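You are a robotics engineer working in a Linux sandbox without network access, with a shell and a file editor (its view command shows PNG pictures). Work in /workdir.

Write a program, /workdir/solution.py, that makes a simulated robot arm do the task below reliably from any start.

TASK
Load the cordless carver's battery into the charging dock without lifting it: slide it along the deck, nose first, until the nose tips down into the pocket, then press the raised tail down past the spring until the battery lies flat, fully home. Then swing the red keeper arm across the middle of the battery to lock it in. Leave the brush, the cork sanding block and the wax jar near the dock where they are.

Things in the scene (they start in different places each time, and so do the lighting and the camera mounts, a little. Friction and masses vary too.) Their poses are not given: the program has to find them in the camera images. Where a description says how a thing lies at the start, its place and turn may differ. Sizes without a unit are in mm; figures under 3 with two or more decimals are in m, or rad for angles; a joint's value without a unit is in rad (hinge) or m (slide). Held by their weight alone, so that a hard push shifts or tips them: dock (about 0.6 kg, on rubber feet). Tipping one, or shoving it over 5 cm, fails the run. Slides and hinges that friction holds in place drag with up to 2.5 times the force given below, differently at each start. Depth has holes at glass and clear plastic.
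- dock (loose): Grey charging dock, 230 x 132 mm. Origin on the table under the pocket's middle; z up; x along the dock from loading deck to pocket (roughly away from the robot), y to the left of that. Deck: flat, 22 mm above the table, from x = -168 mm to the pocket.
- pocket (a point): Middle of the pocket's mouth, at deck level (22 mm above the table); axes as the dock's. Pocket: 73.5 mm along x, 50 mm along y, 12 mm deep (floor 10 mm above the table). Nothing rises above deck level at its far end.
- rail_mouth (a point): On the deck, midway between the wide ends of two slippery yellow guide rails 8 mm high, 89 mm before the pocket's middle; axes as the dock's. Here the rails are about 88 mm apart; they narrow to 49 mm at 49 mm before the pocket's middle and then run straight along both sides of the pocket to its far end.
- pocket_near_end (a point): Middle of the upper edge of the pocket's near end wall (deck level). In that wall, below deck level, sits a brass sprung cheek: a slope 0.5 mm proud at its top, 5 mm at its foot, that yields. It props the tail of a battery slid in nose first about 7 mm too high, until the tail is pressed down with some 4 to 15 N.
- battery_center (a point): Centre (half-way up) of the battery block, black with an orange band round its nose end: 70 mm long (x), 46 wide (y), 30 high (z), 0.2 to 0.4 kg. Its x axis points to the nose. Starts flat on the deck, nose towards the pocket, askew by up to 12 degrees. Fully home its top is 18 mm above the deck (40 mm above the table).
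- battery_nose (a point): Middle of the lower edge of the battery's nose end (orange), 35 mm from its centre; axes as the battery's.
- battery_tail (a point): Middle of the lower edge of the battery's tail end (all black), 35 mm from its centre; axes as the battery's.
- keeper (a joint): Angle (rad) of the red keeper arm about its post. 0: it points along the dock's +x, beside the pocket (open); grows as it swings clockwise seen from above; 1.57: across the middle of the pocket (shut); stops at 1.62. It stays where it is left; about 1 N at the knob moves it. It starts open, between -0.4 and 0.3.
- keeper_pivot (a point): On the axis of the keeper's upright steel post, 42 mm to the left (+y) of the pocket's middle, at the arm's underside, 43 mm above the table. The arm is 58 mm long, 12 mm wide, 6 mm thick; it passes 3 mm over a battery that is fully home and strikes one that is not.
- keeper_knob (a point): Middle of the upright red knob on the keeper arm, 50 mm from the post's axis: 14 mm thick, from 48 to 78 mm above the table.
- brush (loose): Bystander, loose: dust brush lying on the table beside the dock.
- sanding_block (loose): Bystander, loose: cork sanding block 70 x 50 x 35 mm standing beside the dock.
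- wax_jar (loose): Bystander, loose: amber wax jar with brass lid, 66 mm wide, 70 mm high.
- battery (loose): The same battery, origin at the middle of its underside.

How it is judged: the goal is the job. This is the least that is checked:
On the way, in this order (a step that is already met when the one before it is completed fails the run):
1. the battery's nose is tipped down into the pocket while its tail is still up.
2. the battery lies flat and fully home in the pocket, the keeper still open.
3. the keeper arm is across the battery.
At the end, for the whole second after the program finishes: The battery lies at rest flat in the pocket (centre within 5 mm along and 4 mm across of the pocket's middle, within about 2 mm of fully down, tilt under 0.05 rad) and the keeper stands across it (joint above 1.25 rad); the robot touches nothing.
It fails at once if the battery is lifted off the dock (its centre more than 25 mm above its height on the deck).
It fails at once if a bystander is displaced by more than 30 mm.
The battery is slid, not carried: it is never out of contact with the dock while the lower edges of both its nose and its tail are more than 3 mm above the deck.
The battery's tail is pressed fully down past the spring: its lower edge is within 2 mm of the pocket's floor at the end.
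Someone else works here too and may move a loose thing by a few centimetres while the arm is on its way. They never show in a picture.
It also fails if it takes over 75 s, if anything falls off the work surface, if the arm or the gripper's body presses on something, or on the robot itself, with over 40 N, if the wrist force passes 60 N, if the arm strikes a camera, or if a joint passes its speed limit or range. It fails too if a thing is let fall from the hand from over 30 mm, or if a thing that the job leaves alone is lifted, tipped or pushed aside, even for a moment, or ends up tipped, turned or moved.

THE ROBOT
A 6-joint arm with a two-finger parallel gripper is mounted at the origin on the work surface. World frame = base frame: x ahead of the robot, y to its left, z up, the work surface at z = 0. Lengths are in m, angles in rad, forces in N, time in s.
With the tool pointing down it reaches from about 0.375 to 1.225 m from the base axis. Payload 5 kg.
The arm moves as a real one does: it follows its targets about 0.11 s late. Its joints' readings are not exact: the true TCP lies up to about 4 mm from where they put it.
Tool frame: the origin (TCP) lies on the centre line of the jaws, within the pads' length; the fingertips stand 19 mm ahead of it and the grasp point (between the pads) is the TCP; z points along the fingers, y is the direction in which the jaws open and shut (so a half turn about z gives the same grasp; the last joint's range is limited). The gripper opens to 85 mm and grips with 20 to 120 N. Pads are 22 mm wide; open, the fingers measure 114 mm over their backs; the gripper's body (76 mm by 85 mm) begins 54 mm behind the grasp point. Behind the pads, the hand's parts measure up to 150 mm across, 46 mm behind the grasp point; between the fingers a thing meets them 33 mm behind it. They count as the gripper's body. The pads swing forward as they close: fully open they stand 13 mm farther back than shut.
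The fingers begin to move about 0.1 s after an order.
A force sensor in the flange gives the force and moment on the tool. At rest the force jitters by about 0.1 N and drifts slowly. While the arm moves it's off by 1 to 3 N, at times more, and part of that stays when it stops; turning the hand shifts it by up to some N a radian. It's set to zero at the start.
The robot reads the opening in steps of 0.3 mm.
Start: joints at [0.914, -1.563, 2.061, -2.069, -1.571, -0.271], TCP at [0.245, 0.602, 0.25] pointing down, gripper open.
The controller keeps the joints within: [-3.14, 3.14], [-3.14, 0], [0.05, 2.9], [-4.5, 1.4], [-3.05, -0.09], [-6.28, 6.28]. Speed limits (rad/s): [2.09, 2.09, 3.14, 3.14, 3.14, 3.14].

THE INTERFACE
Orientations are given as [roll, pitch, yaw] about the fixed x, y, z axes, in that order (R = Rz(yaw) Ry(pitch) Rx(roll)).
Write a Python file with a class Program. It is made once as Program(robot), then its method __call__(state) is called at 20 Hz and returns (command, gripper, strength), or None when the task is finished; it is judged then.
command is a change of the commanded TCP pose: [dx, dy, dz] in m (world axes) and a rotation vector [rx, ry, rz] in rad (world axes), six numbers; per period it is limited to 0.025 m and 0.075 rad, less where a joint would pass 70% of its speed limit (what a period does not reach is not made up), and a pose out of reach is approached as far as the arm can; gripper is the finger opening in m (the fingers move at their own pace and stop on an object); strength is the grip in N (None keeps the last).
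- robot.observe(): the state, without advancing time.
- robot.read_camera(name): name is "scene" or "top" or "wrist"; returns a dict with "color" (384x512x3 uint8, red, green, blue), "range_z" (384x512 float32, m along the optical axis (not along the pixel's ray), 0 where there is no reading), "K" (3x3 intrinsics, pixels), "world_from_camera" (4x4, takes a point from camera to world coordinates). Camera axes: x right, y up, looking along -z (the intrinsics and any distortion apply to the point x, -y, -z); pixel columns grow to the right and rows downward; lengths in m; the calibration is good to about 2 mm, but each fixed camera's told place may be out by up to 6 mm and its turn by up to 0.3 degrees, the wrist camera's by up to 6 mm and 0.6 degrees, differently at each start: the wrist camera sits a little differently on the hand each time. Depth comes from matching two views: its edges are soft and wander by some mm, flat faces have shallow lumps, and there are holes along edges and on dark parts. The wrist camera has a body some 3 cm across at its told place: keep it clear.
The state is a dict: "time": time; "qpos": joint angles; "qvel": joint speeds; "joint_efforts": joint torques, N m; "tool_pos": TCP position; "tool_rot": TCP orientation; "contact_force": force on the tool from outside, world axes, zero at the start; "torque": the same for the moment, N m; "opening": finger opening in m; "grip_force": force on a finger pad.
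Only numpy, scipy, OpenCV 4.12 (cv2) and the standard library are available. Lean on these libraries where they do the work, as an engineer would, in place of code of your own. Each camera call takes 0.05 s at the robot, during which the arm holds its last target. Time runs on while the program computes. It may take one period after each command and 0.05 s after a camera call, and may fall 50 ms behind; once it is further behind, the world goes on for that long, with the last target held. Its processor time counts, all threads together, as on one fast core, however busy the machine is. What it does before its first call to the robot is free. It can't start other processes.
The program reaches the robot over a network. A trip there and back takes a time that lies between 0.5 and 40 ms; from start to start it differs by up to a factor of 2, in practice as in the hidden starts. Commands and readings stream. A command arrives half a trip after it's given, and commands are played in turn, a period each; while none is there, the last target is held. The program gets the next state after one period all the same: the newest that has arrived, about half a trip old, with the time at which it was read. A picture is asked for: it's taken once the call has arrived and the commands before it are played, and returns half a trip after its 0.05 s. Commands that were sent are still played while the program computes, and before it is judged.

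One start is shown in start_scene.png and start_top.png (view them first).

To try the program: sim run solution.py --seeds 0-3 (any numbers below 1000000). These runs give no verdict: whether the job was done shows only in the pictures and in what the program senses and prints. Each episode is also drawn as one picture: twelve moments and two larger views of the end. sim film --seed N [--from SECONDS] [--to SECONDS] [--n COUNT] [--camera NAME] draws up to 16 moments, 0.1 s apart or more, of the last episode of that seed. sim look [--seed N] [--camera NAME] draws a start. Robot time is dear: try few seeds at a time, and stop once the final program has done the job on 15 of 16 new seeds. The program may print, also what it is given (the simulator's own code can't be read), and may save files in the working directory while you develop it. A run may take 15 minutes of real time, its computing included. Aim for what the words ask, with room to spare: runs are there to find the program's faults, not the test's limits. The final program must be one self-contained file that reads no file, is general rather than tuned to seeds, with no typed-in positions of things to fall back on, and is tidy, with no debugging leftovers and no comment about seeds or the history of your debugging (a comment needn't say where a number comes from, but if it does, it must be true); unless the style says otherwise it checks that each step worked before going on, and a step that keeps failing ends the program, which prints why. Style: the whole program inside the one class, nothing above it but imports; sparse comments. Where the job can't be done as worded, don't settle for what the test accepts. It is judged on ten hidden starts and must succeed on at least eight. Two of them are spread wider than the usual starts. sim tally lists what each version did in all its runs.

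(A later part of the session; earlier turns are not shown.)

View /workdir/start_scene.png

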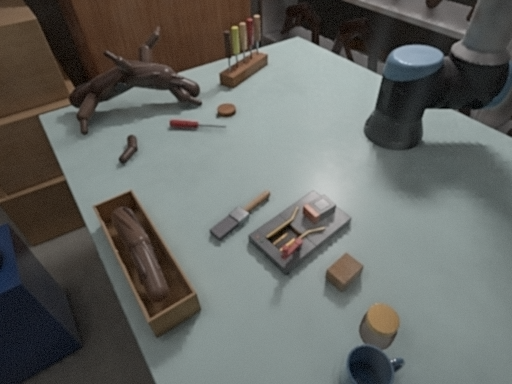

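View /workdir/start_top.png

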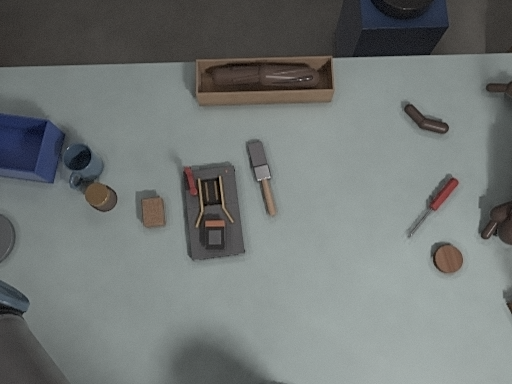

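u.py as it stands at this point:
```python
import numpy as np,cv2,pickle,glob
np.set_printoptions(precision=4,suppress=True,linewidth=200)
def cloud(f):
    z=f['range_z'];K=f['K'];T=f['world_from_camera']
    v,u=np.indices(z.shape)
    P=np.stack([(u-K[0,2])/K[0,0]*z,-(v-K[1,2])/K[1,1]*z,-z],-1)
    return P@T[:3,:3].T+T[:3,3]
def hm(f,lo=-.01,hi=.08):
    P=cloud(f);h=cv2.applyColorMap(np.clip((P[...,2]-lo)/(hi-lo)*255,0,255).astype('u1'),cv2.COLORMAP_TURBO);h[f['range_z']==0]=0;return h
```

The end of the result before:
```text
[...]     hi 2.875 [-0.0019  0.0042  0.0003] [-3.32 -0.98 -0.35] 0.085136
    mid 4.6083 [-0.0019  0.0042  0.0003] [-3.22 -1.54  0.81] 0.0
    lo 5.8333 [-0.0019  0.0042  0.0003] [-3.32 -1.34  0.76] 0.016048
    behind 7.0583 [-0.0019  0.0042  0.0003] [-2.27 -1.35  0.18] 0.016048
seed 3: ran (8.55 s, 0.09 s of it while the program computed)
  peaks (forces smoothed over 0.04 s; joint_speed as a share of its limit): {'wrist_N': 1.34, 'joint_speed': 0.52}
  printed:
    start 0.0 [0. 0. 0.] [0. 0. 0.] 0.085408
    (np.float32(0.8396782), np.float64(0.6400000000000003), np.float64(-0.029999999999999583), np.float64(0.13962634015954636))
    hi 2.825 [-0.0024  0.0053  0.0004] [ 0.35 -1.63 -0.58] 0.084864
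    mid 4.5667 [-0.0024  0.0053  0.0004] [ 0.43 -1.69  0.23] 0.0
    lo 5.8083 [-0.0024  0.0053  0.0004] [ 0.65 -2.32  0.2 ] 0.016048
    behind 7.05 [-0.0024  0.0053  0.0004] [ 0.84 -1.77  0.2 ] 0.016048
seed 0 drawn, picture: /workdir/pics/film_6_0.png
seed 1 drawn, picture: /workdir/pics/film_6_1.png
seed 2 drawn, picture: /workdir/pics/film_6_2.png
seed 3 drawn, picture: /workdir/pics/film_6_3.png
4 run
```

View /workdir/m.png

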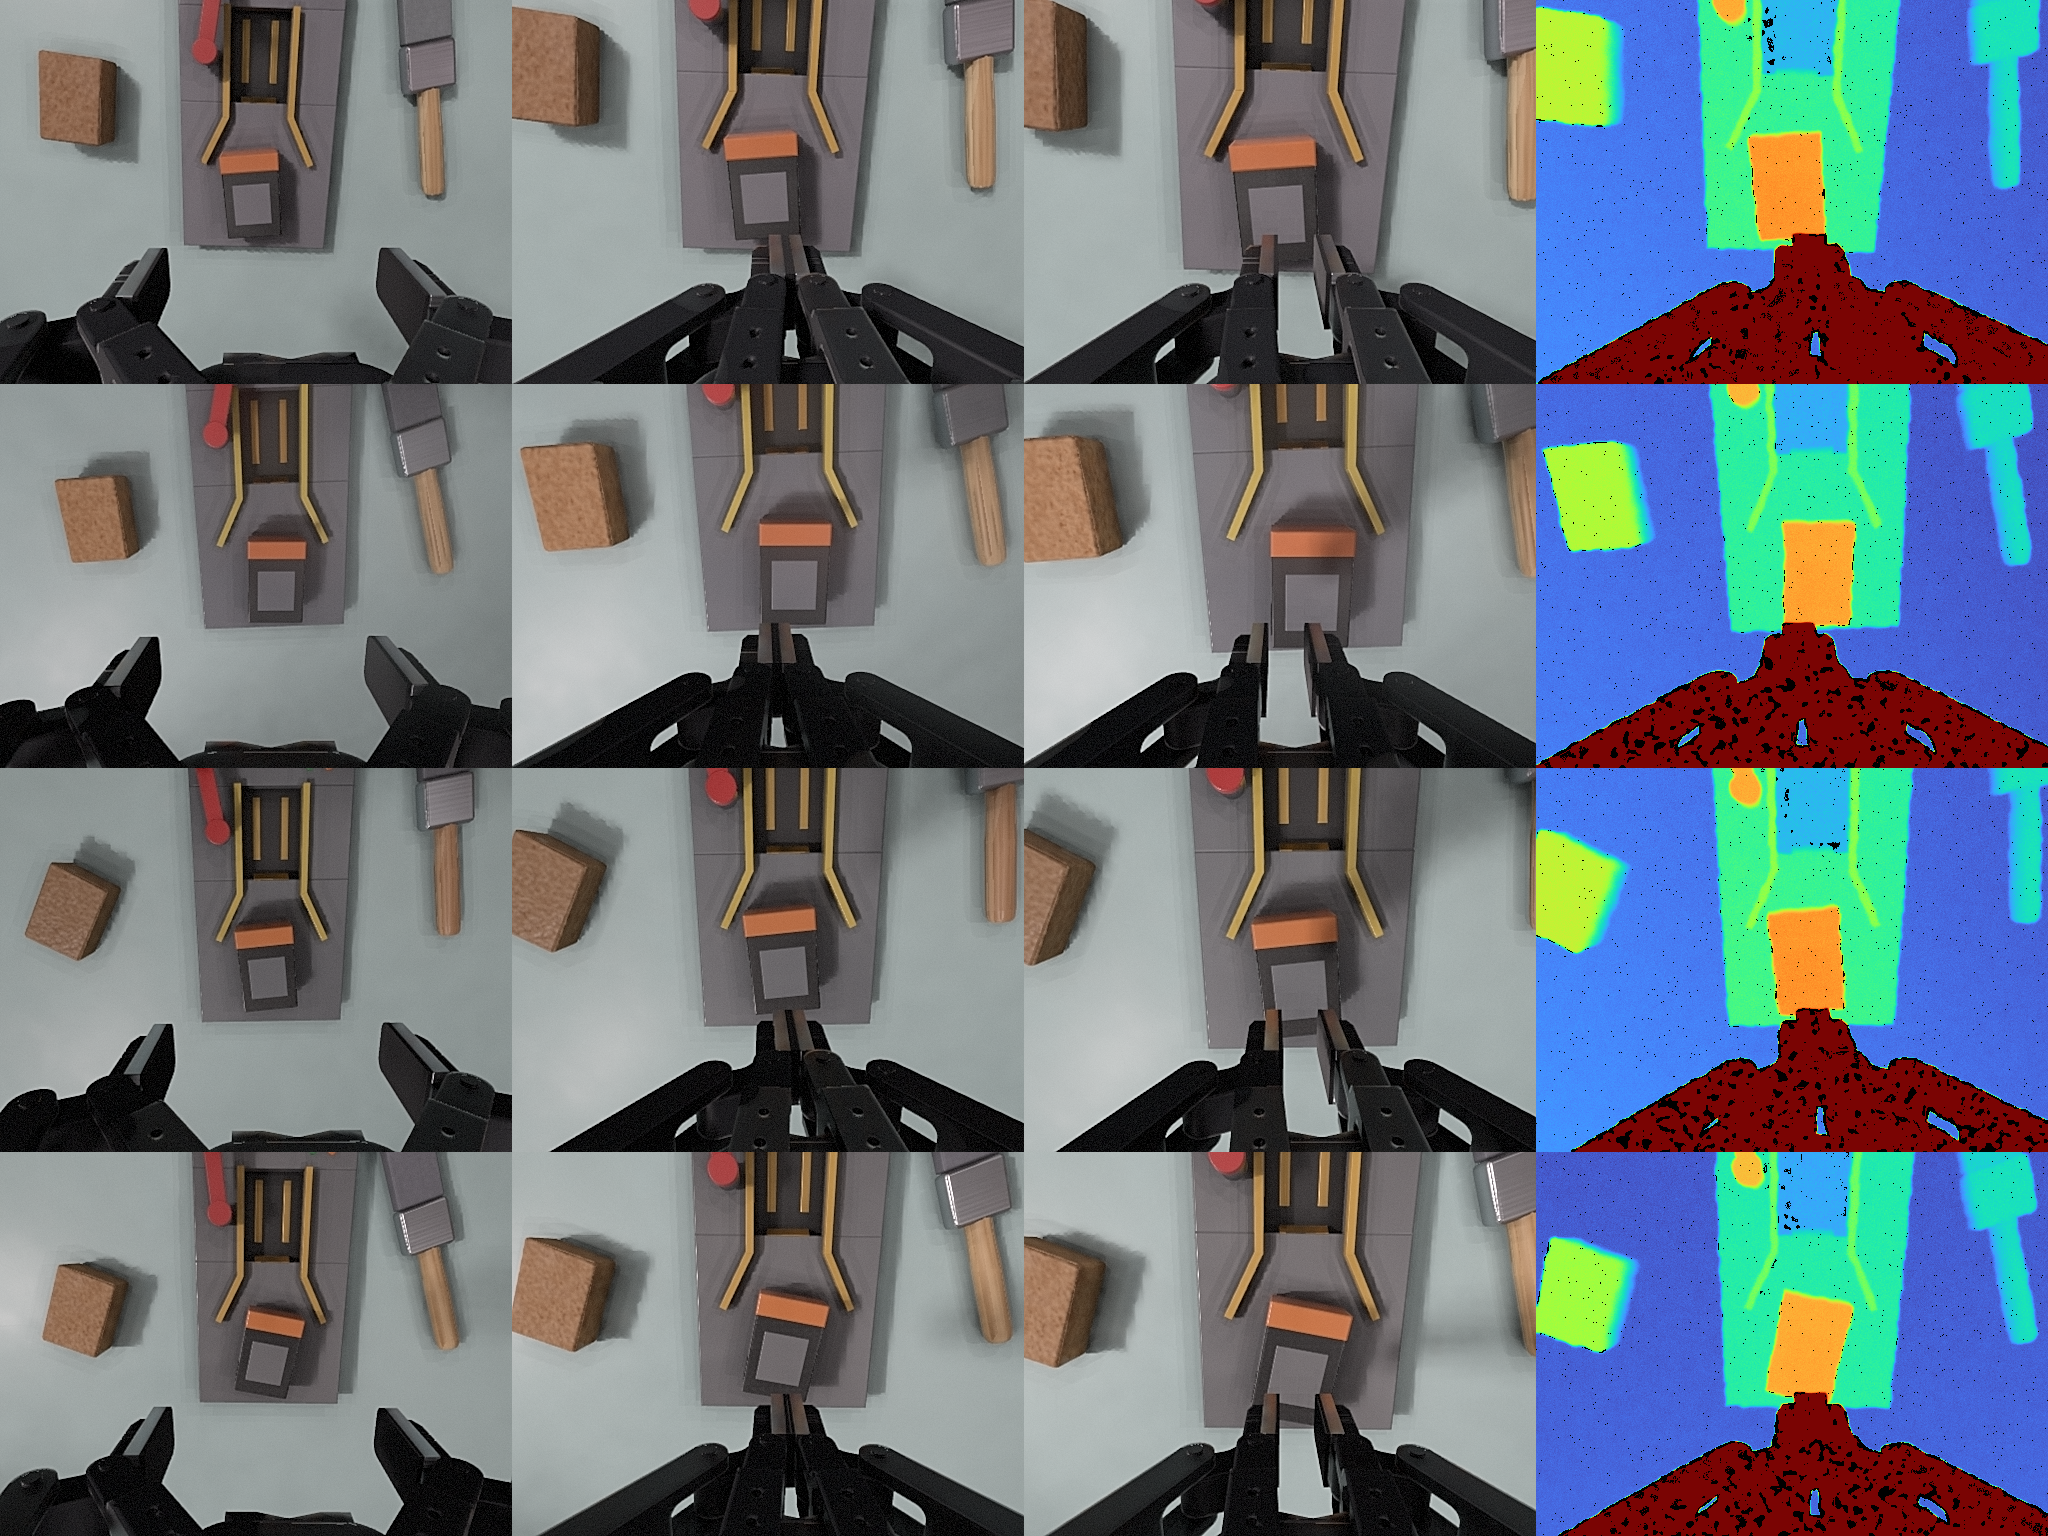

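```bash
cd /workdir; cat > a1.py <<'E'
from u import *
from scipy.spatial.transform import Rotation as Rot
R=[]
for n in sorted(glob.glob('d/v_*')):
    L,p=pickle.load(open(n,'rb'));row=[]
    for D in L:
        f=D['wrist'];st=D['st'];P=cloud(f);ok=f['range_z']>0
        Rt=Rot.from_euler('xyz',st['tool_rot']).as_matrix()
        Q=(P-st['tool_pos'])@Rt*1000
        t=P[ok&(abs(P[...,2])<.012)]
        for i in range(3):
            A=np.c_[t[:,:2]-st['tool_pos'][:2],np.ones(len(t))];c=np.linalg.lstsq(A,t[:,2],rcond=None)[0];r=t[:,2]-A@c;t=t[abs(r)<2.5*r.std()]
        H=P[...,2]-(P[...,:2]-st['tool_pos'][:2])@c[:2]-c[2]
        q=Q[ok&(Q[...,2]<30)&(Q[...,2]>-30)]
        print(D['tag'],c*1000,r.std()*1000,np.median(H[abs(H-.022)<.004]),np.median(H[abs(H-.052)<.004]),(f['world_from_camera'][:3,3]-st['tool_pos'])@Rt*1000)
        m=ok&(Q[...,2]<32); top=np.nonzero(m.sum(1)>8)[0][0]
        b=m.copy();b[:top+3]=0;b[top+11:]=0
        print('    top',top,np.median(Q[b],0),np.percentile(Q[b][:,1],[3,97]),np.median(f['range_z'][b]))
        if D['tag'] in('start','mid'):
            im=np.zeros((360,360),'u1')
            for x,y,z in q:
                if abs(x)<29: im[int(z*6+180),int(x*6+180)]=255
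            im[180]=100;im[:,180]=100;im[:,246]=100;im[180+19*6]=100
            row.append(cv2.cvtColor(im,8))
    f=L[2]['wrist']
    row+= [cv2.resize(a[220:280,240:310],None,fx=6,fy=6,interpolation=0) for a in (f['color'][...,::-1],hm(f,.12,.18))]
    R.append(np.hstack(row))
cv2.imwrite('m.png',np.vstack(R))
E
python3 a1.py 2>/dev/null
```

View /workdir/m.png

```text
start [-12.3941  -4.0884   1.6873] 0.7558156114926775 0.018676509852857244 0.052501791392540686 [  68.2782   -7.7719 -124.6493]
    top 248 [10.6691 43.212  -6.1645] [-48.2386  51.4342] 0.12966223
hi [-8.583  10.1781  1.8002] 0.729459265531805 0.022429101980379514 0.052626902597335094 [  68.2833   -7.778  -124.6521]
    top 248 [10.6718 43.0217 -6.2568] [-48.6606  49.8989] 0.12946397
mid [-8.5222 10.2775  1.9515] 0.695011892289177 0.022450020649397547 0.05281860120913955 [  68.2773   -7.7798 -124.6434]
    top 235 [10.4717  0.2733  5.4363] [-5.3528  6.3654] 0.1408599
lo [-8.4631 10.2711  2.0547] 0.6725087372329227 0.022519776006406846 0.05288245394137588 [  68.2827   -7.7705 -124.6472]
    top 235 [10.7378  8.3676  5.563 ] [-14.4854  15.1363] 0.14093262
behind [-8.3379 10.6466  2.0982] 0.6270338038134171 0.022666654448590173 0.05287699664287994 [  68.2802   -7.7771 -124.6502]
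    top 235 [10.6394  8.6688  5.3955] [-14.2574  14.6992] 0.14094865
start [-10.2331  -4.7836   0.3643] 0.7594782504676847 0.018682419837992348 0.0545072499430866 [  68.2792   -7.773  -124.6515]
    top 253 [ 7.8112 39.1223 -4.5813] [-53.4825  45.4283] 0.13199723
hi [-8.8343  6.9005  0.46  ] 0.7426342686515374 0.022419407886612324 0.05261131062396616 [  68.2766   -7.7763 -124.6435]
    top 253 [ 7.7411 38.5475 -4.4499] [-55.6934  45.5128] 0.13204685
mid [-8.7613  7.0237  0.5804] 0.7113009426875637 0.022407979378514388 0.05277228543115211 [  68.2792   -7.7731 -124.6534]
    top 240 [ 7.8773 -3.6956  6.0568] [-9.5378  2.3211] 0.14211838
lo [-8.8279  6.9949  0.6642] 0.6968513106748696 0.022491304466205706 0.052815393825553725 [  68.2802   -7.7789 -124.6469]
    top 239 [7.8916 4.1559 7.3586] [-17.9067  10.8544] 0.14342766
behind [-8.6258  7.3505  0.6735] 0.6310941485257684 0.022623538106790207 0.05284174817263172 [  68.2792   -7.7708 -124.6511]
    top 240 [7.8025 4.3558 6.4035] [-17.9374  11.0055] 0.14251621
start [-15.5803  -1.9979   2.9141] 0.7517754787179879 0.018604322091837485 0.052130036172811665 [  68.2859   -7.7815 -124.6543]
    top 256 [ 7.147  44.425  -5.7695] [-48.6858  54.368 ] 0.13094573
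hi [-4.4004 14.3369  2.7372] 0.715797168303276 0.02235199962182033 0.05231605150208857 [  68.2777   -7.7842 -124.6457]
    top 255 [ 7.2327 44.3134 -5.2576] [-46.3853  51.883 ] 0.13135087
mid [-4.4932 14.4325  2.6239] 0.6819285969714133 0.022396692960901167 0.05249626486400845 [  68.2826   -7.7825 -124.6466]
    top 242 [7.4877 1.6941 5.1484] [-3.7205  8.7202] 0.14136326
lo [-4.33   14.3823  2.5245] 0.6630726101861911 0.022492608385948493 0.0525547342238049 [  68.2823   -7.7782 -124.655 ]
    top 242 [7.3028 9.9418 5.7268] [-12.2707  17.7349] 0.14195931
behind [-4.593  14.4691  2.4619] 0.6255425786364762 0.022530857973672807 0.05262311114871722 [  68.2891   -7.7778 -124.6598]
    top 242 [ 7.4886 10.3882  5.6546] [-12.2371  18.9246] 0.14195557
start [-2.6158 -4.8411  0.1263] 0.7537597993769684 0.01863086303885322 0.05173817782194494 [  68.2842   -7.7588 -124.657 ]
    top 255 [  5.8776 -41.0962  -2.7293] [-47.5707  50.8163] 0.13434456
hi [-6.0797  1.5439  0.0142] 0.7446857386999761 0.022302036730192012 0.052390938135670626 [  68.2807   -7.7721 -124.6468]
    top 255 [ 5.808  43.1977 -2.6847] [-47.6688  51.5278] 0.13419333
mid [-6.1039  1.5446 -0.0581] 0.716077746969411 0.022329594743152464 0.05251747004164186 [  68.277    -7.7645 -124.6477]
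    top 242 [6.0328 1.1372 7.9952] [-4.8134  7.0205] 0.1445398
lo [-6.2356  1.539  -0.0954] 0.7042337819685461 0.022404652544719673 0.05254769135313687 [  68.2872   -7.7625 -124.6599]
    top 242 [5.975  9.1501 8.9718] [-13.7778  15.1418] 0.1454862
behind [-6.2276  1.7415 -0.1818] 0.6344413930009525 0.02255145670307824 0.05264535944478164 [  68.2808   -7.7721 -124.654 ]
    top 243 [5.8949 9.361  7.491 ] [-12.7427  16.3538] 0.14404492
```

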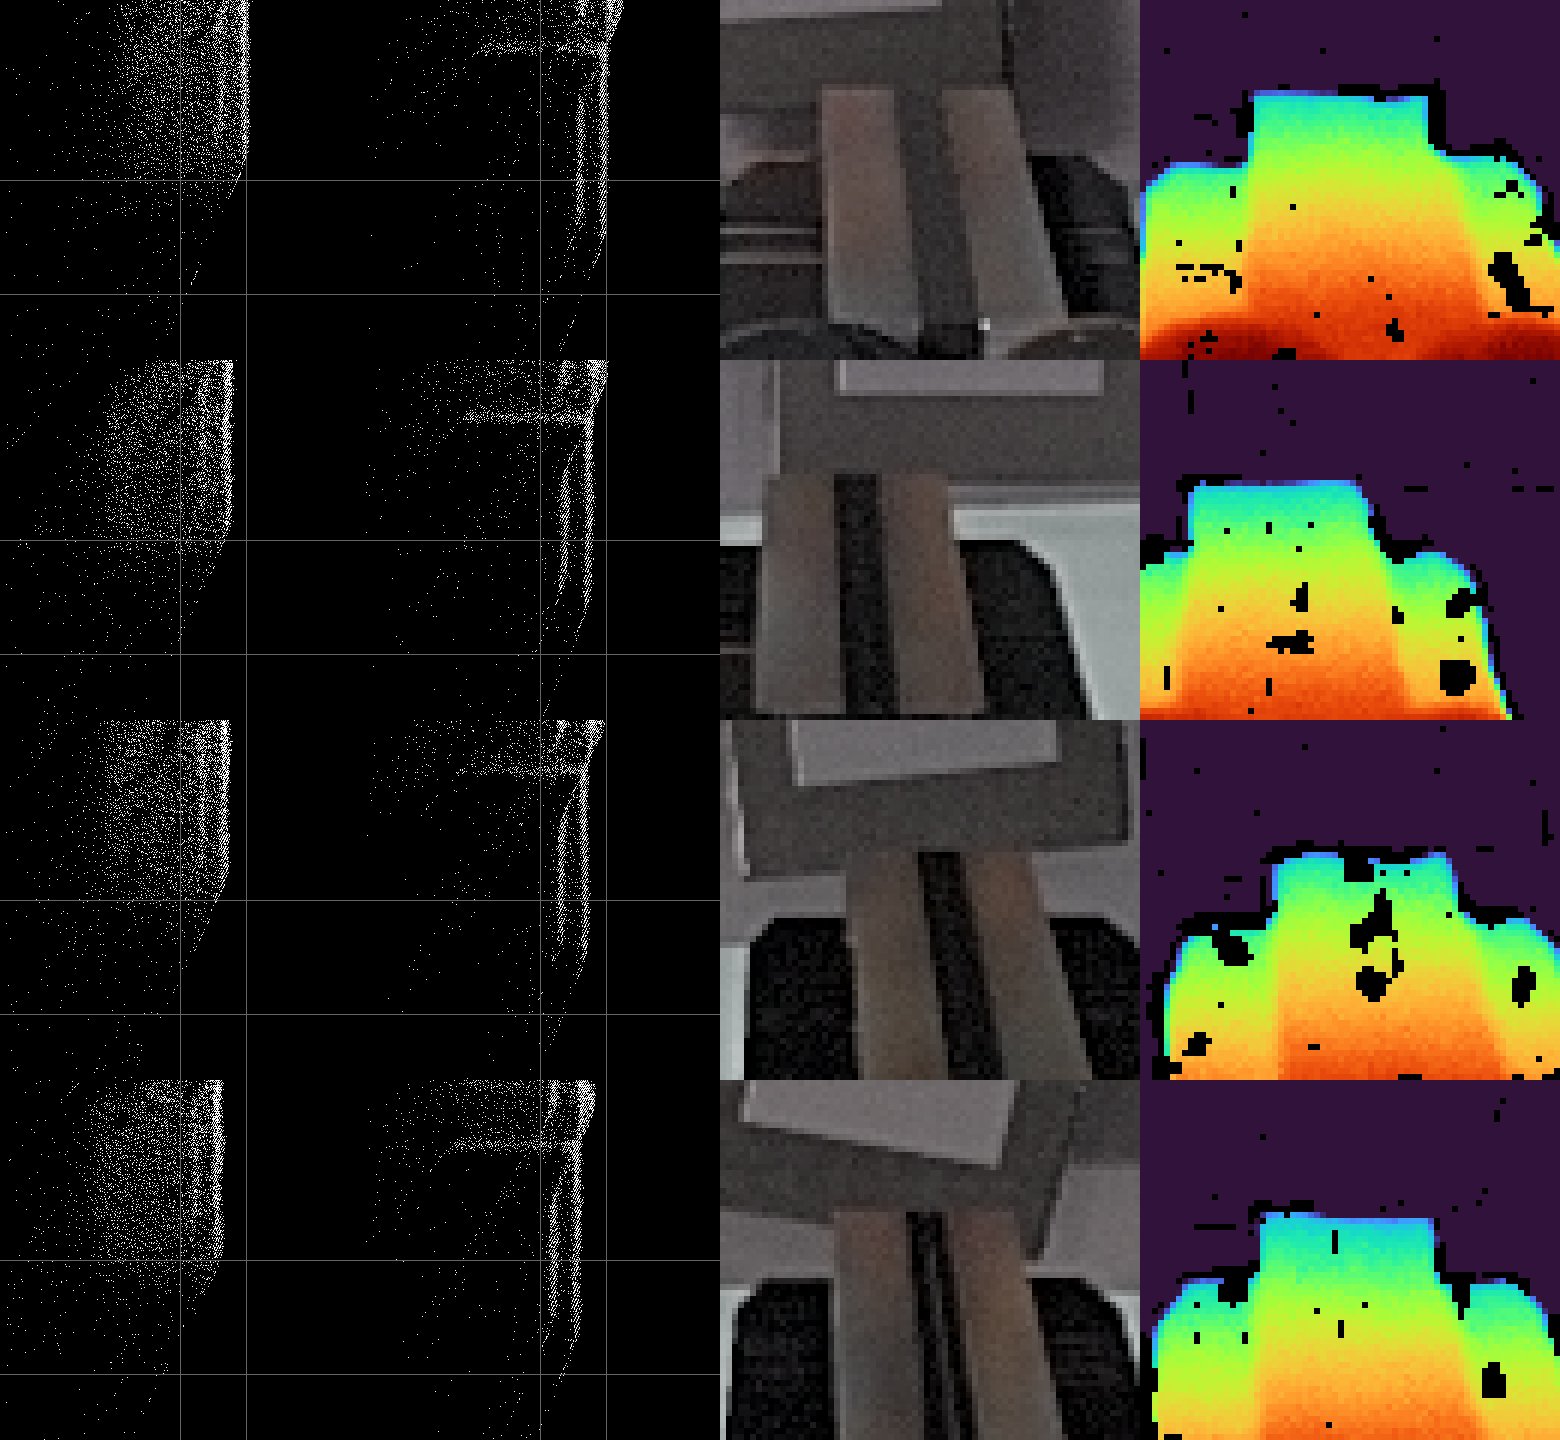

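```bash
cd /workdir; cat > solution.py <<'E'
from types import SimpleNamespace

import cv2
import numpy as np
from scipy import ndimage, optimize
from scipy.spatial.transform import Rotation


class Program:
    """Slides the battery into the dock, presses it home and shuts the keeper.

    Steps are generators that yield one command a period. Places are in the
    dock's frame unless named otherwise; hand heights are the fingertips'.
    """

    class Failed(Exception):
        pass

    DT = 0.05
    TIME_LIMIT = 72.0
    TRIES = 3

    TIP, PAD = 0.019, 0.011  # TCP to fingertip, half a pad's width
    PUSH_OPENING, KNOB_OPENING = 0.016, 0.036

    DECK_X, DECK_Y, DECK_Z = (-0.168, 0.062), 0.066, 0.022
    POCKET_X, POCKET_Y = 0.03675, 0.025
    RAIL = ((-0.089, 0.044), (-0.049, 0.0245), (0.03675, 0.0245))  # inner face
    RAIL_WIDTH, RAIL_Z = 0.005, 0.030
    LENGTH, WIDTH, HEIGHT = 0.070, 0.046, 0.030
    HOME_Z = 0.040
    PIVOT, ARM, KNOB_RADIUS, KNOB_Z = (0.0, 0.042), 0.050, 0.007, 0.078
    SHUT = 1.57

    PUSH_Z, SWING_Z, CLEAR_Z, VIEW_Z = 0.029, 0.058, 0.095, 0.200

    def __init__(self, robot):
        cv2.setNumThreads(1)
        self.rail_edges = self.rail_points()
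        self.robot = robot
        self.state = None
        self.target = None  # commanded world x, y, z, yaw
        self.opening = 0.0
        self.tare = np.zeros(3)
        self.dock = None  # world x, y, yaw
        self.mount_error = np.zeros(3)  # wrist camera's, tool frame
        self.height_error = 0.0  # true TCP height less the reported one
        self.steps = self.run()

    def __call__(self, state):
        self.state = state
        if state["time"] > self.TIME_LIMIT:
            print("Stopped: out of time.")
            return None
        command = next(self.steps, None)
        return None if command is None else (command, self.opening, 40.0)

    # The job

    def run(self):
        self.sync()
        try:
            yield from self.approach()
            yield from self.slide_in()
            yield from self.press_home()
            yield from self.shut_keeper()
            print("Done: the battery is home and the keeper is shut.")
        except self.Failed as reason:
            print(f"Stopped: {reason}.")
            yield from self.rise()

    def approach(self):
        for camera in ("top", "scene") * self.TRIES:
            self.dock, match = self.search_dock(self.view(camera), (0.7, 0.0, 0.0), 0.6, 1.5, 0.005)
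            if match > 0.55:
                break
        else:
            raise self.Failed("the dock is not in the fixed cameras' pictures")
        yield from self.go(-0.095, 0, self.VIEW_Z, speed=0.3)
        yield from self.settle()
        self.calibrate()

    def slide_in(self):
        for attempt in range(self.TRIES + 1):
            battery = yield from self.get_behind()
            yield from self.push(battery, 0.0015 + 0.001 * attempt)
            yield from self.retreat(-0.004, 0)
            view = yield from self.inspect(-0.065, 0.13)
            nose, tail = self.seating(view)
            if abs(nose) < 0.003 and -0.002 < tail < 0.0105:
                return
            print("The battery is not in the pocket yet.")
        raise self.Failed("the battery would not slide into the pocket")

    def get_behind(self):
        """Lowers the fingers behind the tail, starting over if anything is moved meanwhile."""
        for _ in range(self.TRIES + 1):
            battery = self.find_battery((yield from self.inspect(-0.105, self.VIEW_Z)))
            for height in (self.CLEAR_Z, 0.068, self.PUSH_Z):
                if battery is None:
                    break
                spot = battery.tail - self.turn((self.PAD + 0.012, 0), battery.yaw)
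                if height < self.CLEAR_Z and np.linalg.norm(spot - self.hand()[:2]) > 0.006:
                    break
                speed, limit = (0.15, None) if height == self.CLEAR_Z else (0.04, 6.0)
                if not (yield from self.go(*spot, height, battery.yaw, speed, limit)):
                    break
                yield from self.settle()
                battery = self.find_battery(self.look())
            else:
                if self.is_behind(battery):
                    return battery
            print("The battery is not where it was expected; looking again.")
            yield from self.rise()
        raise self.Failed("could not get the fingers behind the battery")

    def is_behind(self, battery):
        if battery is None:
            return False
        ahead, aside = self.turn(battery.tail - self.hand()[:2], -battery.yaw)
        return 0.004 < ahead < 0.035 and abs(aside) < 0.009

    def push(self, battery, overtravel):
        """Steers the tail onto the centre line, then pushes until the nose meets the far wall."""
        centred_x = self.RAIL[1][0] - self.LENGTH
        for x in (centred_x - 0.018, centred_x, centred_x + 0.022):
            run = x - battery.tail[0]
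            if run < 0.008:
                continue
            share = run / (max(x, centred_x) - battery.tail[0])
            y = battery.tail[1] - np.clip(share * battery.tail[1], -0.6 * run, 0.6 * run)
            yaw = battery.yaw * (1 - share)
            aside = self.turn(self.hand()[:2] - battery.tail, -self.hand()[3])[1]
            spot = (x, y) + self.turn((-self.PAD, np.clip(aside, -0.005, 0.005)), yaw)
            if not (yield from self.go(*spot, self.PUSH_Z, yaw, 0.025, 7.0)):
                return
            yield from self.wait(0.2)
            battery = self.find_battery(self.look())
            if not self.is_behind(battery):
                return
        y = np.clip(self.hand()[1] - battery.tail[1], -0.005, 0.005)
        end = self.POCKET_X - self.LENGTH - self.PAD - 0.001
        if not (yield from self.go(end - 0.008, y, self.PUSH_Z, 0, 0.025, 7.0)):
            return
        drag = []
        for x in np.arange(end - 0.008, end + overtravel, 0.00025):
            yield self.command(self.pose(x, y, self.PUSH_Z, 0))
            drag.append(-self.force()[0])
            if len(drag) > 12 and drag[-1] > np.median(drag) + 2.0:
                return

    def press_home(self):
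        for attempt in range(self.TRIES):
            x, limit = -0.022, 22.0 + 6.0 * attempt
            z = self.HOME_Z + 0.014
            yield from self.go(x, 0, self.CLEAR_Z)
            yield from self.go(x, 0, z, 0, 0.05, 8.0)
            yield from self.settle()
            while self.force()[2] < limit and z > self.HOME_Z - 0.006:
                z -= 0.0003 if z > self.HOME_Z + 0.003 else 0.00012
                yield self.command(self.pose(x, 0, z, 0))
            yield from self.wait(0.2)
            yield from self.rise()
            nose, tail = self.seating((yield from self.inspect(-0.04, 0.16)))
            if max(abs(nose), abs(tail), abs(tail - nose)) < 0.002:
                return
            print(f"The battery is not home: nose {nose * 1e3:.1f} mm up, tail {tail * 1e3:.1f} mm up.")
        raise self.Failed("the battery would not go fully home")

    def shut_keeper(self):
        """Straddles the knob loosely and turns with it, so that only one pad's face pushes."""
        play = self.KNOB_OPENING / 2 - self.KNOB_RADIUS
        for attempt in range(self.TRIES + 1):
            angle = self.find_keeper((yield from self.inspect(-0.02, 0.16)))
            if angle is not None and angle > self.SHUT - 0.12:
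                return
            if angle is None or attempt == self.TRIES:
                continue
            self.opening = self.KNOB_OPENING
            yield from self.move(self.knob_pose(angle, 0, self.CLEAR_Z))
            yield from self.settle()
            seen = self.find_keeper(self.look())
            angle = angle if seen is None else seen
            start = self.knob_pose(angle, 0, self.SWING_Z)
            if np.linalg.norm((start - self.target)[:2]) < 0.006 and (yield from self.move(start, 0.04, 6.0)):
                yield from self.move(self.knob_pose(angle, play, self.SWING_Z), 0.02)
                for share in self.ramp(max((self.SHUT - angle) / 0.55, 0.6)):
                    now = angle + share * (self.SHUT - angle)
                    yield self.command(self.knob_pose(now, play, self.SWING_Z))
                yield from self.wait(0.2)
                yield from self.move(self.knob_pose(self.SHUT, 0, self.SWING_Z))
            yield from self.rise()
        raise self.Failed("the keeper's knob is not in the picture" if angle is None else "the keeper would not shut")

    def knob_pose(self, angle, lead, z):
        return self.pose(*(self.PIVOT + self.turn((self.ARM, -lead), -angle)), z, -angle)

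    def inspect(self, x, z):
        """Returns a wrist view from over the centre line, following the dock if it was moved."""
        for _ in range(self.TRIES):
            yield from self.go(x, 0, z)
            yield from self.settle()
            view = self.look()
            if view is None:
                self.dock, _ = self.search_dock(self.view("scene"), self.dock, 0.3, 0.5, 0.004)
            elif np.linalg.norm(self.hand()[:2] - (x, 0)) < 0.015:
                return view
        raise self.Failed("the wrist camera cannot make out the dock")

    # Motion

    @staticmethod
    def turn(xy, angle):
        c, s = np.cos(angle), np.sin(angle)
        return np.asarray(xy) @ np.array([[c, s], [-s, c]])

    def to_dock(self, world):
        return self.turn(world[..., :2] - self.dock[:2], -self.dock[2])

    def pose(self, x, y, z, yaw):
        xy = self.dock[:2] + self.turn((x, y), self.dock[2])
        return np.r_[xy, z + self.TIP - self.height_error, self.dock[2] + yaw]

    def hand(self):
        z = self.target[2] - self.TIP + self.height_error
        return np.r_[self.to_dock(self.target), z, self.target[3] - self.dock[2]]

    def force(self):
        force = self.state["contact_force"] - self.tare
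        return np.r_[self.turn(force[:2], -self.dock[2]), force[2]]

    def sync(self):
        self.target = np.r_[self.state["tool_pos"], self.state["tool_rot"][2]]

    def command(self, target):
        step, self.target = target - self.target, target
        return np.r_[step[:3], 0, 0, step[3]]

    def ramp(self, seconds):
        u = np.linspace(0, 1, int(seconds / self.DT) + 2)[1:]
        return u * u * (3 - 2 * u)

    def move(self, goal, speed=0.15, limit=None):
        """Moves to a world pose. If the force passes the limit, backs off and returns False."""
        start = self.target
        distance, swing = np.linalg.norm((goal - start)[:3]), abs(goal[3] - start[3])
        trail = [start]
        for share in self.ramp(max(distance / speed, swing / 0.9, 2.5 * distance ** 0.5)):
            trail.append(start + share * (goal - start))
            yield self.command(trail[-1])
            if limit and np.linalg.norm(self.force()) > limit:
                print("Met an unexpected force; backing off.")
                yield self.command(trail[-6:][0])
                return False
        return True

    def go(self, x, y, z, yaw=0.0, speed=0.15, limit=None):
        return self.move(self.pose(x, y, z, yaw), speed, limit)

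    def rise(self):
        lift = max(self.CLEAR_Z + self.TIP - self.target[2], 0)
        yield from self.move(self.target + (0, 0, lift, 0), 0.1)

    def retreat(self, dx, dy):
        yield from self.go(*(self.hand() + (dx, dy, 0, 0)), speed=0.015)
        yield from self.wait(0.15)
        yield from self.rise()

    def wait(self, seconds):
        for _ in range(round(seconds / self.DT)):
            yield np.zeros(6)

    def settle(self):
        """Comes to rest in free space, where the target and the force's zero can be renewed."""
        yield from self.wait(0.4)
        for _ in range(10):
            if np.abs(self.state["qvel"]).max() < 0.004:
                break
            yield np.zeros(6)
        self.sync()
        self.tare = np.array(self.state["contact_force"])

    # Vision

    def tool_axes(self):
        return Rotation.from_euler("xyz", self.state["tool_rot"]).as_matrix()

    def capture(self, camera):
        frame = self.robot.read_camera(camera)
        K, placement = np.asarray(frame["K"]), np.asarray(frame["world_from_camera"])
        z = np.where(frame["range_z"] > 0, frame["range_z"], np.nan)
        v, u = np.indices(z.shape)
        local = np.dstack([(u - K[0, 2]) / K[0, 0] * z, (K[1, 2] - v) / K[1, 1] * z, -z])
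        axes, eye = placement[:3, :3], placement[:3, 3]
        return SimpleNamespace(K=K, axes=axes, eye=eye, points=local @ axes.T + eye,
                               hsv=cv2.cvtColor(cv2.GaussianBlur(frame["color"], (3, 3), 0.6), cv2.COLOR_RGB2HSV))

    def calibrate(self):
        """Finds the wrist camera's offset from where it sees the shut pads' side and tip."""
        errors = []
        for _ in range(5):
            view = self.capture("wrist")
            eye = (view.eye - self.state["tool_pos"]) @ self.tool_axes()
            points = (view.points.reshape(-1, 3) - self.state["tool_pos"]) @ self.tool_axes()
            points = points[points[:, 2] < 0.08]
            band = points[np.abs(points[:, 2] + 0.005) < 0.008]
            if len(band) < 100:
                continue
            face = band[band[:, 0] > np.percentile(band[:, 0], 90) - 0.0015]
            x, y = np.median(face[:, 0]), np.percentile(face[:, 1], (2, 98)).mean()
            rays = points - eye
            on_face = eye + rays * (x - eye[0]) / rays[:, :1]
            tip = np.sort(on_face[np.abs(on_face[:, 1] - y) < 0.005, 2])[-20:].mean()
            errors.append((x - self.PAD, y, tip - self.TIP))
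        if not errors or np.abs(np.median(errors, axis=0)).max() > 0.012:
            raise self.Failed("the wrist camera cannot make out the fingers")
        self.mount_error = np.median(errors, axis=0)

    @staticmethod
    def fit_plane(points):
        """Returns a, b, c of z = ax + by + c, ignoring outliers."""
        basis = np.c_[points[:, :2], np.ones(len(points))]
        keep = np.ones(len(points), bool)
        for _ in range(4):
            plane = np.linalg.lstsq(basis[keep], points[keep, 2], rcond=None)[0]
            miss = np.abs(basis @ plane - points[:, 2])
            keep = miss <= 3.5 * np.median(miss)
        return plane

    def view(self, camera):
        """Takes a picture and levels it on the table."""
        view = self.capture(camera)
        sample = view.points[::5, ::5].reshape(-1, 3)
        table = sample[np.abs(sample[:, 2]) < 0.014]
        if len(table) < 100:
            raise self.Failed(f"the {camera} camera does not see the table")
        a, b, c = self.fit_plane(table)
        level = Rotation.from_rotvec((-b, a, 0)).as_matrix()
        seen = anchor = table.mean(axis=0)
        if camera == "wrist":
            anchor = np.asarray(self.state["tool_pos"])
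            seen = anchor + self.tool_axes() @ self.mount_error
            in_tool = (view.points - seen) @ self.tool_axes()
            fingers = (in_tool[..., 0] < self.PAD + 0.0005) & (in_tool[..., 2] < self.TIP)
            view.points[fingers | (in_tool[..., 2] < -0.017)] = np.nan
        view.anchor = np.r_[anchor[:2], seen[2] - (a * seen[0] + b * seen[1] + c)]
        view.points = (view.points - seen) @ level.T + view.anchor
        view.eye = level @ (view.eye - seen) + view.anchor
        view.axes = level @ view.axes
        view.height = view.points[..., 2]
        view.yellow = cv2.inRange(view.hsv, (15, 80, 35), (40, 255, 255)) > 0
        return view

    @staticmethod
    def sample(view, image, points):
        """Reads an image where world points fall in it; 0 outside it."""
        x, y, z = np.moveaxis((points - view.eye) @ view.axes, -1, 0)
        where = [view.K[1, 2] + view.K[1, 1] * y / z, view.K[0, 2] - view.K[0, 0] * x / z]
        return ndimage.map_coordinates(np.asarray(image, np.float32), where, order=1)

    def rail_points(self):
        """Points along the four long edges of each length of rail."""
        points = []
        for a, b in zip(np.array(self.RAIL[:-1]), np.array(self.RAIL[1:])):
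            length = np.linalg.norm(b - a)
            outward = self.turn((b - a) / length, np.pi / 2)
            for offset in (0.0005, self.RAIL_WIDTH - 0.0005):
                for x, y in np.linspace(a, b, int(length / 0.002)) + offset * outward:
                    points += [(x, side * y, z) for side in (-1, 1) for z in (self.DECK_Z + 0.001, self.RAIL_Z)]
        return np.array(points)

    def search_dock(self, view, guess, reach, swing, cell):
        """Matches deck, pocket and rails round a guess; returns the pose and the match, up to 1."""
        def grid(half):
            ticks = np.arange(-round(half / cell), round(half / cell) + 1) * cell
            return np.dstack(np.meshgrid(ticks, ticks))

        places, offsets = grid(reach) + guess[:2], grid(0.2)
        flat = np.ones(places.shape[:2])
        on_deck = (view.height > 0.016) & (view.height < 0.035)
        deck = self.sample(view, 1.0 * on_deck - (view.height <= 0.016), np.dstack([places, flat * self.DECK_Z]))
        rails = self.sample(view, view.yellow & on_deck, np.dstack([places, flat * self.RAIL_Z]))
        rail_x, rail_y = np.transpose(self.RAIL)
        best = (-np.inf,)
        for yaw in guess[2] + np.linspace(-swing, swing, 2 * round(swing / (16 * cell)) + 1):
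            x, y = np.moveaxis(self.turn(offsets, -yaw), -1, 0)
            y = np.abs(y)
            outside = np.maximum.reduce([self.DECK_X[0] - x, x - self.DECK_X[1], y - self.DECK_Y])
            pocket = (np.abs(x) < self.POCKET_X) & (y < self.POCKET_Y)
            shape = np.float32(np.where(pocket | (outside > 0), -1, 1) * (outside < 0.016))
            across = y - np.interp(x, rail_x, rail_y, left=1, right=1)
            rail = np.float32((across > 0) & (across < self.RAIL_WIDTH))
            score = (cv2.filter2D(deck, -1, shape, borderType=cv2.BORDER_CONSTANT)
                     + 4 * cv2.filter2D(rails, -1, rail, borderType=cv2.BORDER_CONSTANT))
            at = np.unravel_index(score.argmax(), score.shape)
            if score[at] > best[0]:
                best = (score[at], at, yaw, np.abs(shape).sum() + 4 * rail.sum())
        score, at, yaw, full = best
        return np.r_[places[at], yaw], score / full

    def look(self):
        """Updates the dock's pose from the wrist camera; returns the view, or None if it is unclear."""
        view = self.view("wrist")
        rough, _ = self.search_dock(view, self.dock, 0.24, 0.3, 0.003)
        scale = np.array([0.001, 0.001, 0.015])

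        def placed(change, points):
            dock = rough + change * scale
            return np.c_[dock[:2] + self.turn(points[:, :2], dock[2]), points[:, 2]]

        in_sight = ndimage.minimum_filter(~(view.height > 0.035), 11, mode="constant")
        edges = self.rail_edges[self.sample(view, in_sight, placed(0, self.rail_edges)) > 0.5]
        if len(edges) < 100:
            return None
        yellow = cv2.GaussianBlur(np.float32(view.yellow), (0, 0), 1.5)
        fit = optimize.minimize(lambda change: -self.sample(view, yellow, placed(change, edges)).mean(),
                                np.zeros(3), method="Nelder-Mead",
                                options={"initial_simplex": 2 * np.eye(4, 3) - 0.5, "xatol": 0.03})
        if -fit.fun < 0.35:
            return None
        self.dock = rough + fit.x * scale
        self.height_error = np.clip(view.anchor[2] - self.state["tool_pos"][2], -0.005, 0.005)
        return view

    @staticmethod
    def largest_patch(mask):
        mask = cv2.morphologyEx(np.uint8(mask), cv2.MORPH_CLOSE, np.ones((3, 3)))
        labels, count = ndimage.label(cv2.morphologyEx(mask, cv2.MORPH_OPEN, np.ones((5, 5))))
        return labels == 1 + (np.bincount(labels.ravel())[1:].argmax() if count else 0)

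    @staticmethod
    def red(view):
        hue, saturation = view.hsv[..., 0], view.hsv[..., 1]
        return ((hue < 5) | (hue > 168)) & (saturation > 80)

    def find_battery(self, view):
        """Returns the tail's place and the battery's turn, from the outline of its top; or None."""
        if view is None:
            return None
        xy = self.to_dock(view.points)
        x, y = xy[..., 0], xy[..., 1]
        room = np.where(x < -0.02, self.DECK_Y + 0.01, self.POCKET_Y)
        tall = ((view.height > 0.036) & (view.height < 0.068) & (np.abs(y) < room)
                & (x > self.DECK_X[0] - 0.035) & (x < self.POCKET_X))
        patch = self.largest_patch(tall) & tall
        inner = ndimage.minimum_filter(ndimage.maximum_filter(patch, 7), 25) & patch
        if inner.sum() < 300:
            return None
        a, b, c = self.fit_plane(np.c_[xy[inner], view.height[inner]])
        top = patch & (np.abs(a * x + b * y + c - view.height) < 0.0025)
        points = xy[self.largest_patch(top) & top]
        if len(points) < 300:
            return None

        def box(yaw):
            return np.percentile(self.turn(points, -yaw), (1, 99), axis=0)

        yaw = optimize.minimize_scalar(lambda yaw: np.ptp(box(yaw), axis=0).prod(), bounds=(-0.7, 0.7),
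                                       method="bounded", options={"xatol": 0.002}).x
        low, high = box(yaw)
        if np.abs(high - low - (self.LENGTH, self.WIDTH)).max() > 0.012:
            return None
        pitch = np.arctan(-a)
        back = self.LENGTH / 2 * np.cos(pitch) + self.HEIGHT * np.sin(pitch)
        return SimpleNamespace(tail=self.turn((low + high) / 2 - (back, 0), yaw), yaw=yaw)

    def seating(self, view):
        """Returns how far above home the nose and the tail of a battery in the pocket are."""
        xy = self.to_dock(view.points)
        middle = (np.abs(xy) < (0.025, 0.016)).all(axis=-1)
        if middle.sum() < 200:
            return np.inf, np.inf
        slope, _, height = self.fit_plane(np.c_[xy[middle], view.height[middle]])
        return height - self.HOME_Z + slope * self.LENGTH * np.array([0.5, -0.5])

    def find_keeper(self, view):
        """Returns the keeper's angle, from the top of its knob; or None."""
        if view is None:
            return None
        xy = self.to_dock(view.points) - self.PIVOT
        top = (np.abs(view.height - self.KNOB_Z) < 0.004) & (np.abs(np.linalg.norm(xy, axis=-1) - self.ARM) < 0.012)
        top &= self.largest_patch(top)
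        if top.sum() < 40:
            return None
        x, y = xy[top].mean(axis=0)
        return np.arctan2(-y, x)
E
cat > a2.py <<'E'
from u import *
import time
from solution import Program
class Rb:
    def read_camera(s,n): return s.D[n]
def ortho(p,v,col,z,b=None):
    X,Y=np.meshgrid(np.arange(-.19,.08,.0005),np.arange(.075,-.075,-.0005))
    W=np.dstack([p.dock[:2]+p.turn(np.dstack([X,Y]),p.dock[2]),X*0+z])
    im=np.dstack([p.sample(v,col[...,i],W) for i in (2,1,0)]).astype('u1')
    px=lambda x,y:(int(round((x+.19)/.0005)),int(round((.075-y)/.0005)))
    for x,y,_ in p.rail_edges: cv2.circle(im,px(x,y),0,(255,0,0))
    if b is not None:
        im2=np.dstack([p.sample(v,col[...,i],W+(0,0,.052-z)) for i in (2,1,0)]).astype('u1')
        q=p.turn(np.dstack([X,Y])-b.tail,-b.yaw);m=(abs(q[...,0]-.035)<.04)&(abs(q[...,1])<.027);im[m]=im2[m]
        for c in [(0,.023),(0,-.023),(.07,.023),(.07,-.023)]: cv2.circle(im,px(*(b.tail+p.turn(c,b.yaw))),1,(0,255,0))
    return im
if __name__=='__main__':
  R=[]
  for n in sorted(glob.glob('d/v_*')):
    L,_=pickle.load(open(n,'rb'));r=Rb();p=Program(r);row=[]
    def S(i): r.D=L[i];p.state=L[i]['st']
    S(0)
    for c in('scene','top'):
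        t=time.time();p.dock,m=p.search_dock(p.view(c),(.7,0,0),.6,1.5,.005);print(c,p.dock,m,time.time()-t)
    S(2);p.calibrate();print('mount',p.mount_error)
    for i in (1,2,4):
        S(i);t=time.time();v=p.look();b=p.find_battery(v);print(p.dock,p.height_error,b,time.time()-t)
        row.append(ortho(p,v,L[i]['wrist']['color'],.03,b))
    R.append(np.hstack(row))
  cv2.imwrite('m.png',np.vstack(R))
E
python3 a2.py
```

View /workdir/m.png

```text
scene [ 0.64   -0.02    0.1579] 0.67352486 0.21854829788208008
top [ 0.64   -0.03    0.0789] 0.66929626 0.20410466194152832
mount [-0.0004  0.0007 -0.0065]
[ 0.6383 -0.0235  0.1091] 0.004674871977884465 namespace(tail=array([-0.1469,  0.0005]), yaw=np.float64(0.09506055395025159)) 0.09395146369934082
[ 0.6382 -0.0237  0.1081] 0.004554442289571886 namespace(tail=array([-0.1458, -0.0001]), yaw=np.float64(0.11034228417042936)) 0.09964203834533691
[ 0.6394 -0.0235  0.1104] 0.004378401491555828 namespace(tail=array([-0.1475,  0.0002]), yaw=np.float64(0.10145217579966759)) 0.10198116302490234
scene [0.67   0.025  0.3158] 0.6774717 0.22173070907592773
top [0.66   0.035  0.3158] 0.6339999 0.21335721015930176
mount [-0.0029 -0.0036 -0.0056]
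[0.6663 0.0275 0.3217] 0.005 namespace(tail=array([-0.1526,  0.0002]), yaw=np.float64(-0.027169890094836613)) 0.09536027908325195
[0.6669 0.0272 0.3175] 0.005 namespace(tail=array([-0.1528,  0.0008]), yaw=np.float64(-0.04001398854873503)) 0.09523344039916992
[0.6665 0.0268 0.3138] 0.004902803823495283 namespace(tail=array([-0.1524,  0.0003]), yaw=np.float64(-0.027355899579531176)) 0.09748244285583496
scene [ 0.565  -0.035  -0.3158] 0.6215156 0.21143078804016113
top [ 0.575  -0.03   -0.3158] 0.651673 0.21048808097839355
mount [-0.0036  0.0021 -0.0076]
[ 0.5689 -0.0298 -0.3322] 0.00483035441878743 namespace(tail=array([-0.144 ,  0.0028]), yaw=np.float64(0.0738631111696284)) 0.08924102783203125
[ 0.5695 -0.0301 -0.3313] 0.004965115928111635 namespace(tail=array([-0.1439,  0.0026]), yaw=np.float64(0.07990157244798064)) 0.08918333053588867
[ 0.5691 -0.0294 -0.328 ] 0.005 namespace(tail=array([-0.144 ,  0.0027]), yaw=np.float64(0.07278681062108179)) 0.09747791290283203
scene [ 0.64   -0.08   -0.3158] 0.6660543 0.20859265327453613
top [ 0.645  -0.085  -0.3158] 0.66342115 0.2075347900390625
mount [-0.0048  0.001  -0.0036]
[ 0.6391 -0.0848 -0.2919] 0.0035918756542452357 namespace(tail=array([-0.1467,  0.0088]), yaw=np.float64(-0.17566372065419375)) 0.09897470474243164
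[ 0.6398 -0.085  -0.2906] 0.0036818591609868723 namespace(tail=array([-0.1471,  0.0082]), yaw=np.float64(-0.16324414500266649)) 0.09889841079711914
[ 0.64   -0.0851 -0.2872] 0.003793982746298191 namespace(tail=array([-0.148 ,  0.0092]), yaw=np.float64(-0.18775456716696795)) 0.10935521125793457
```

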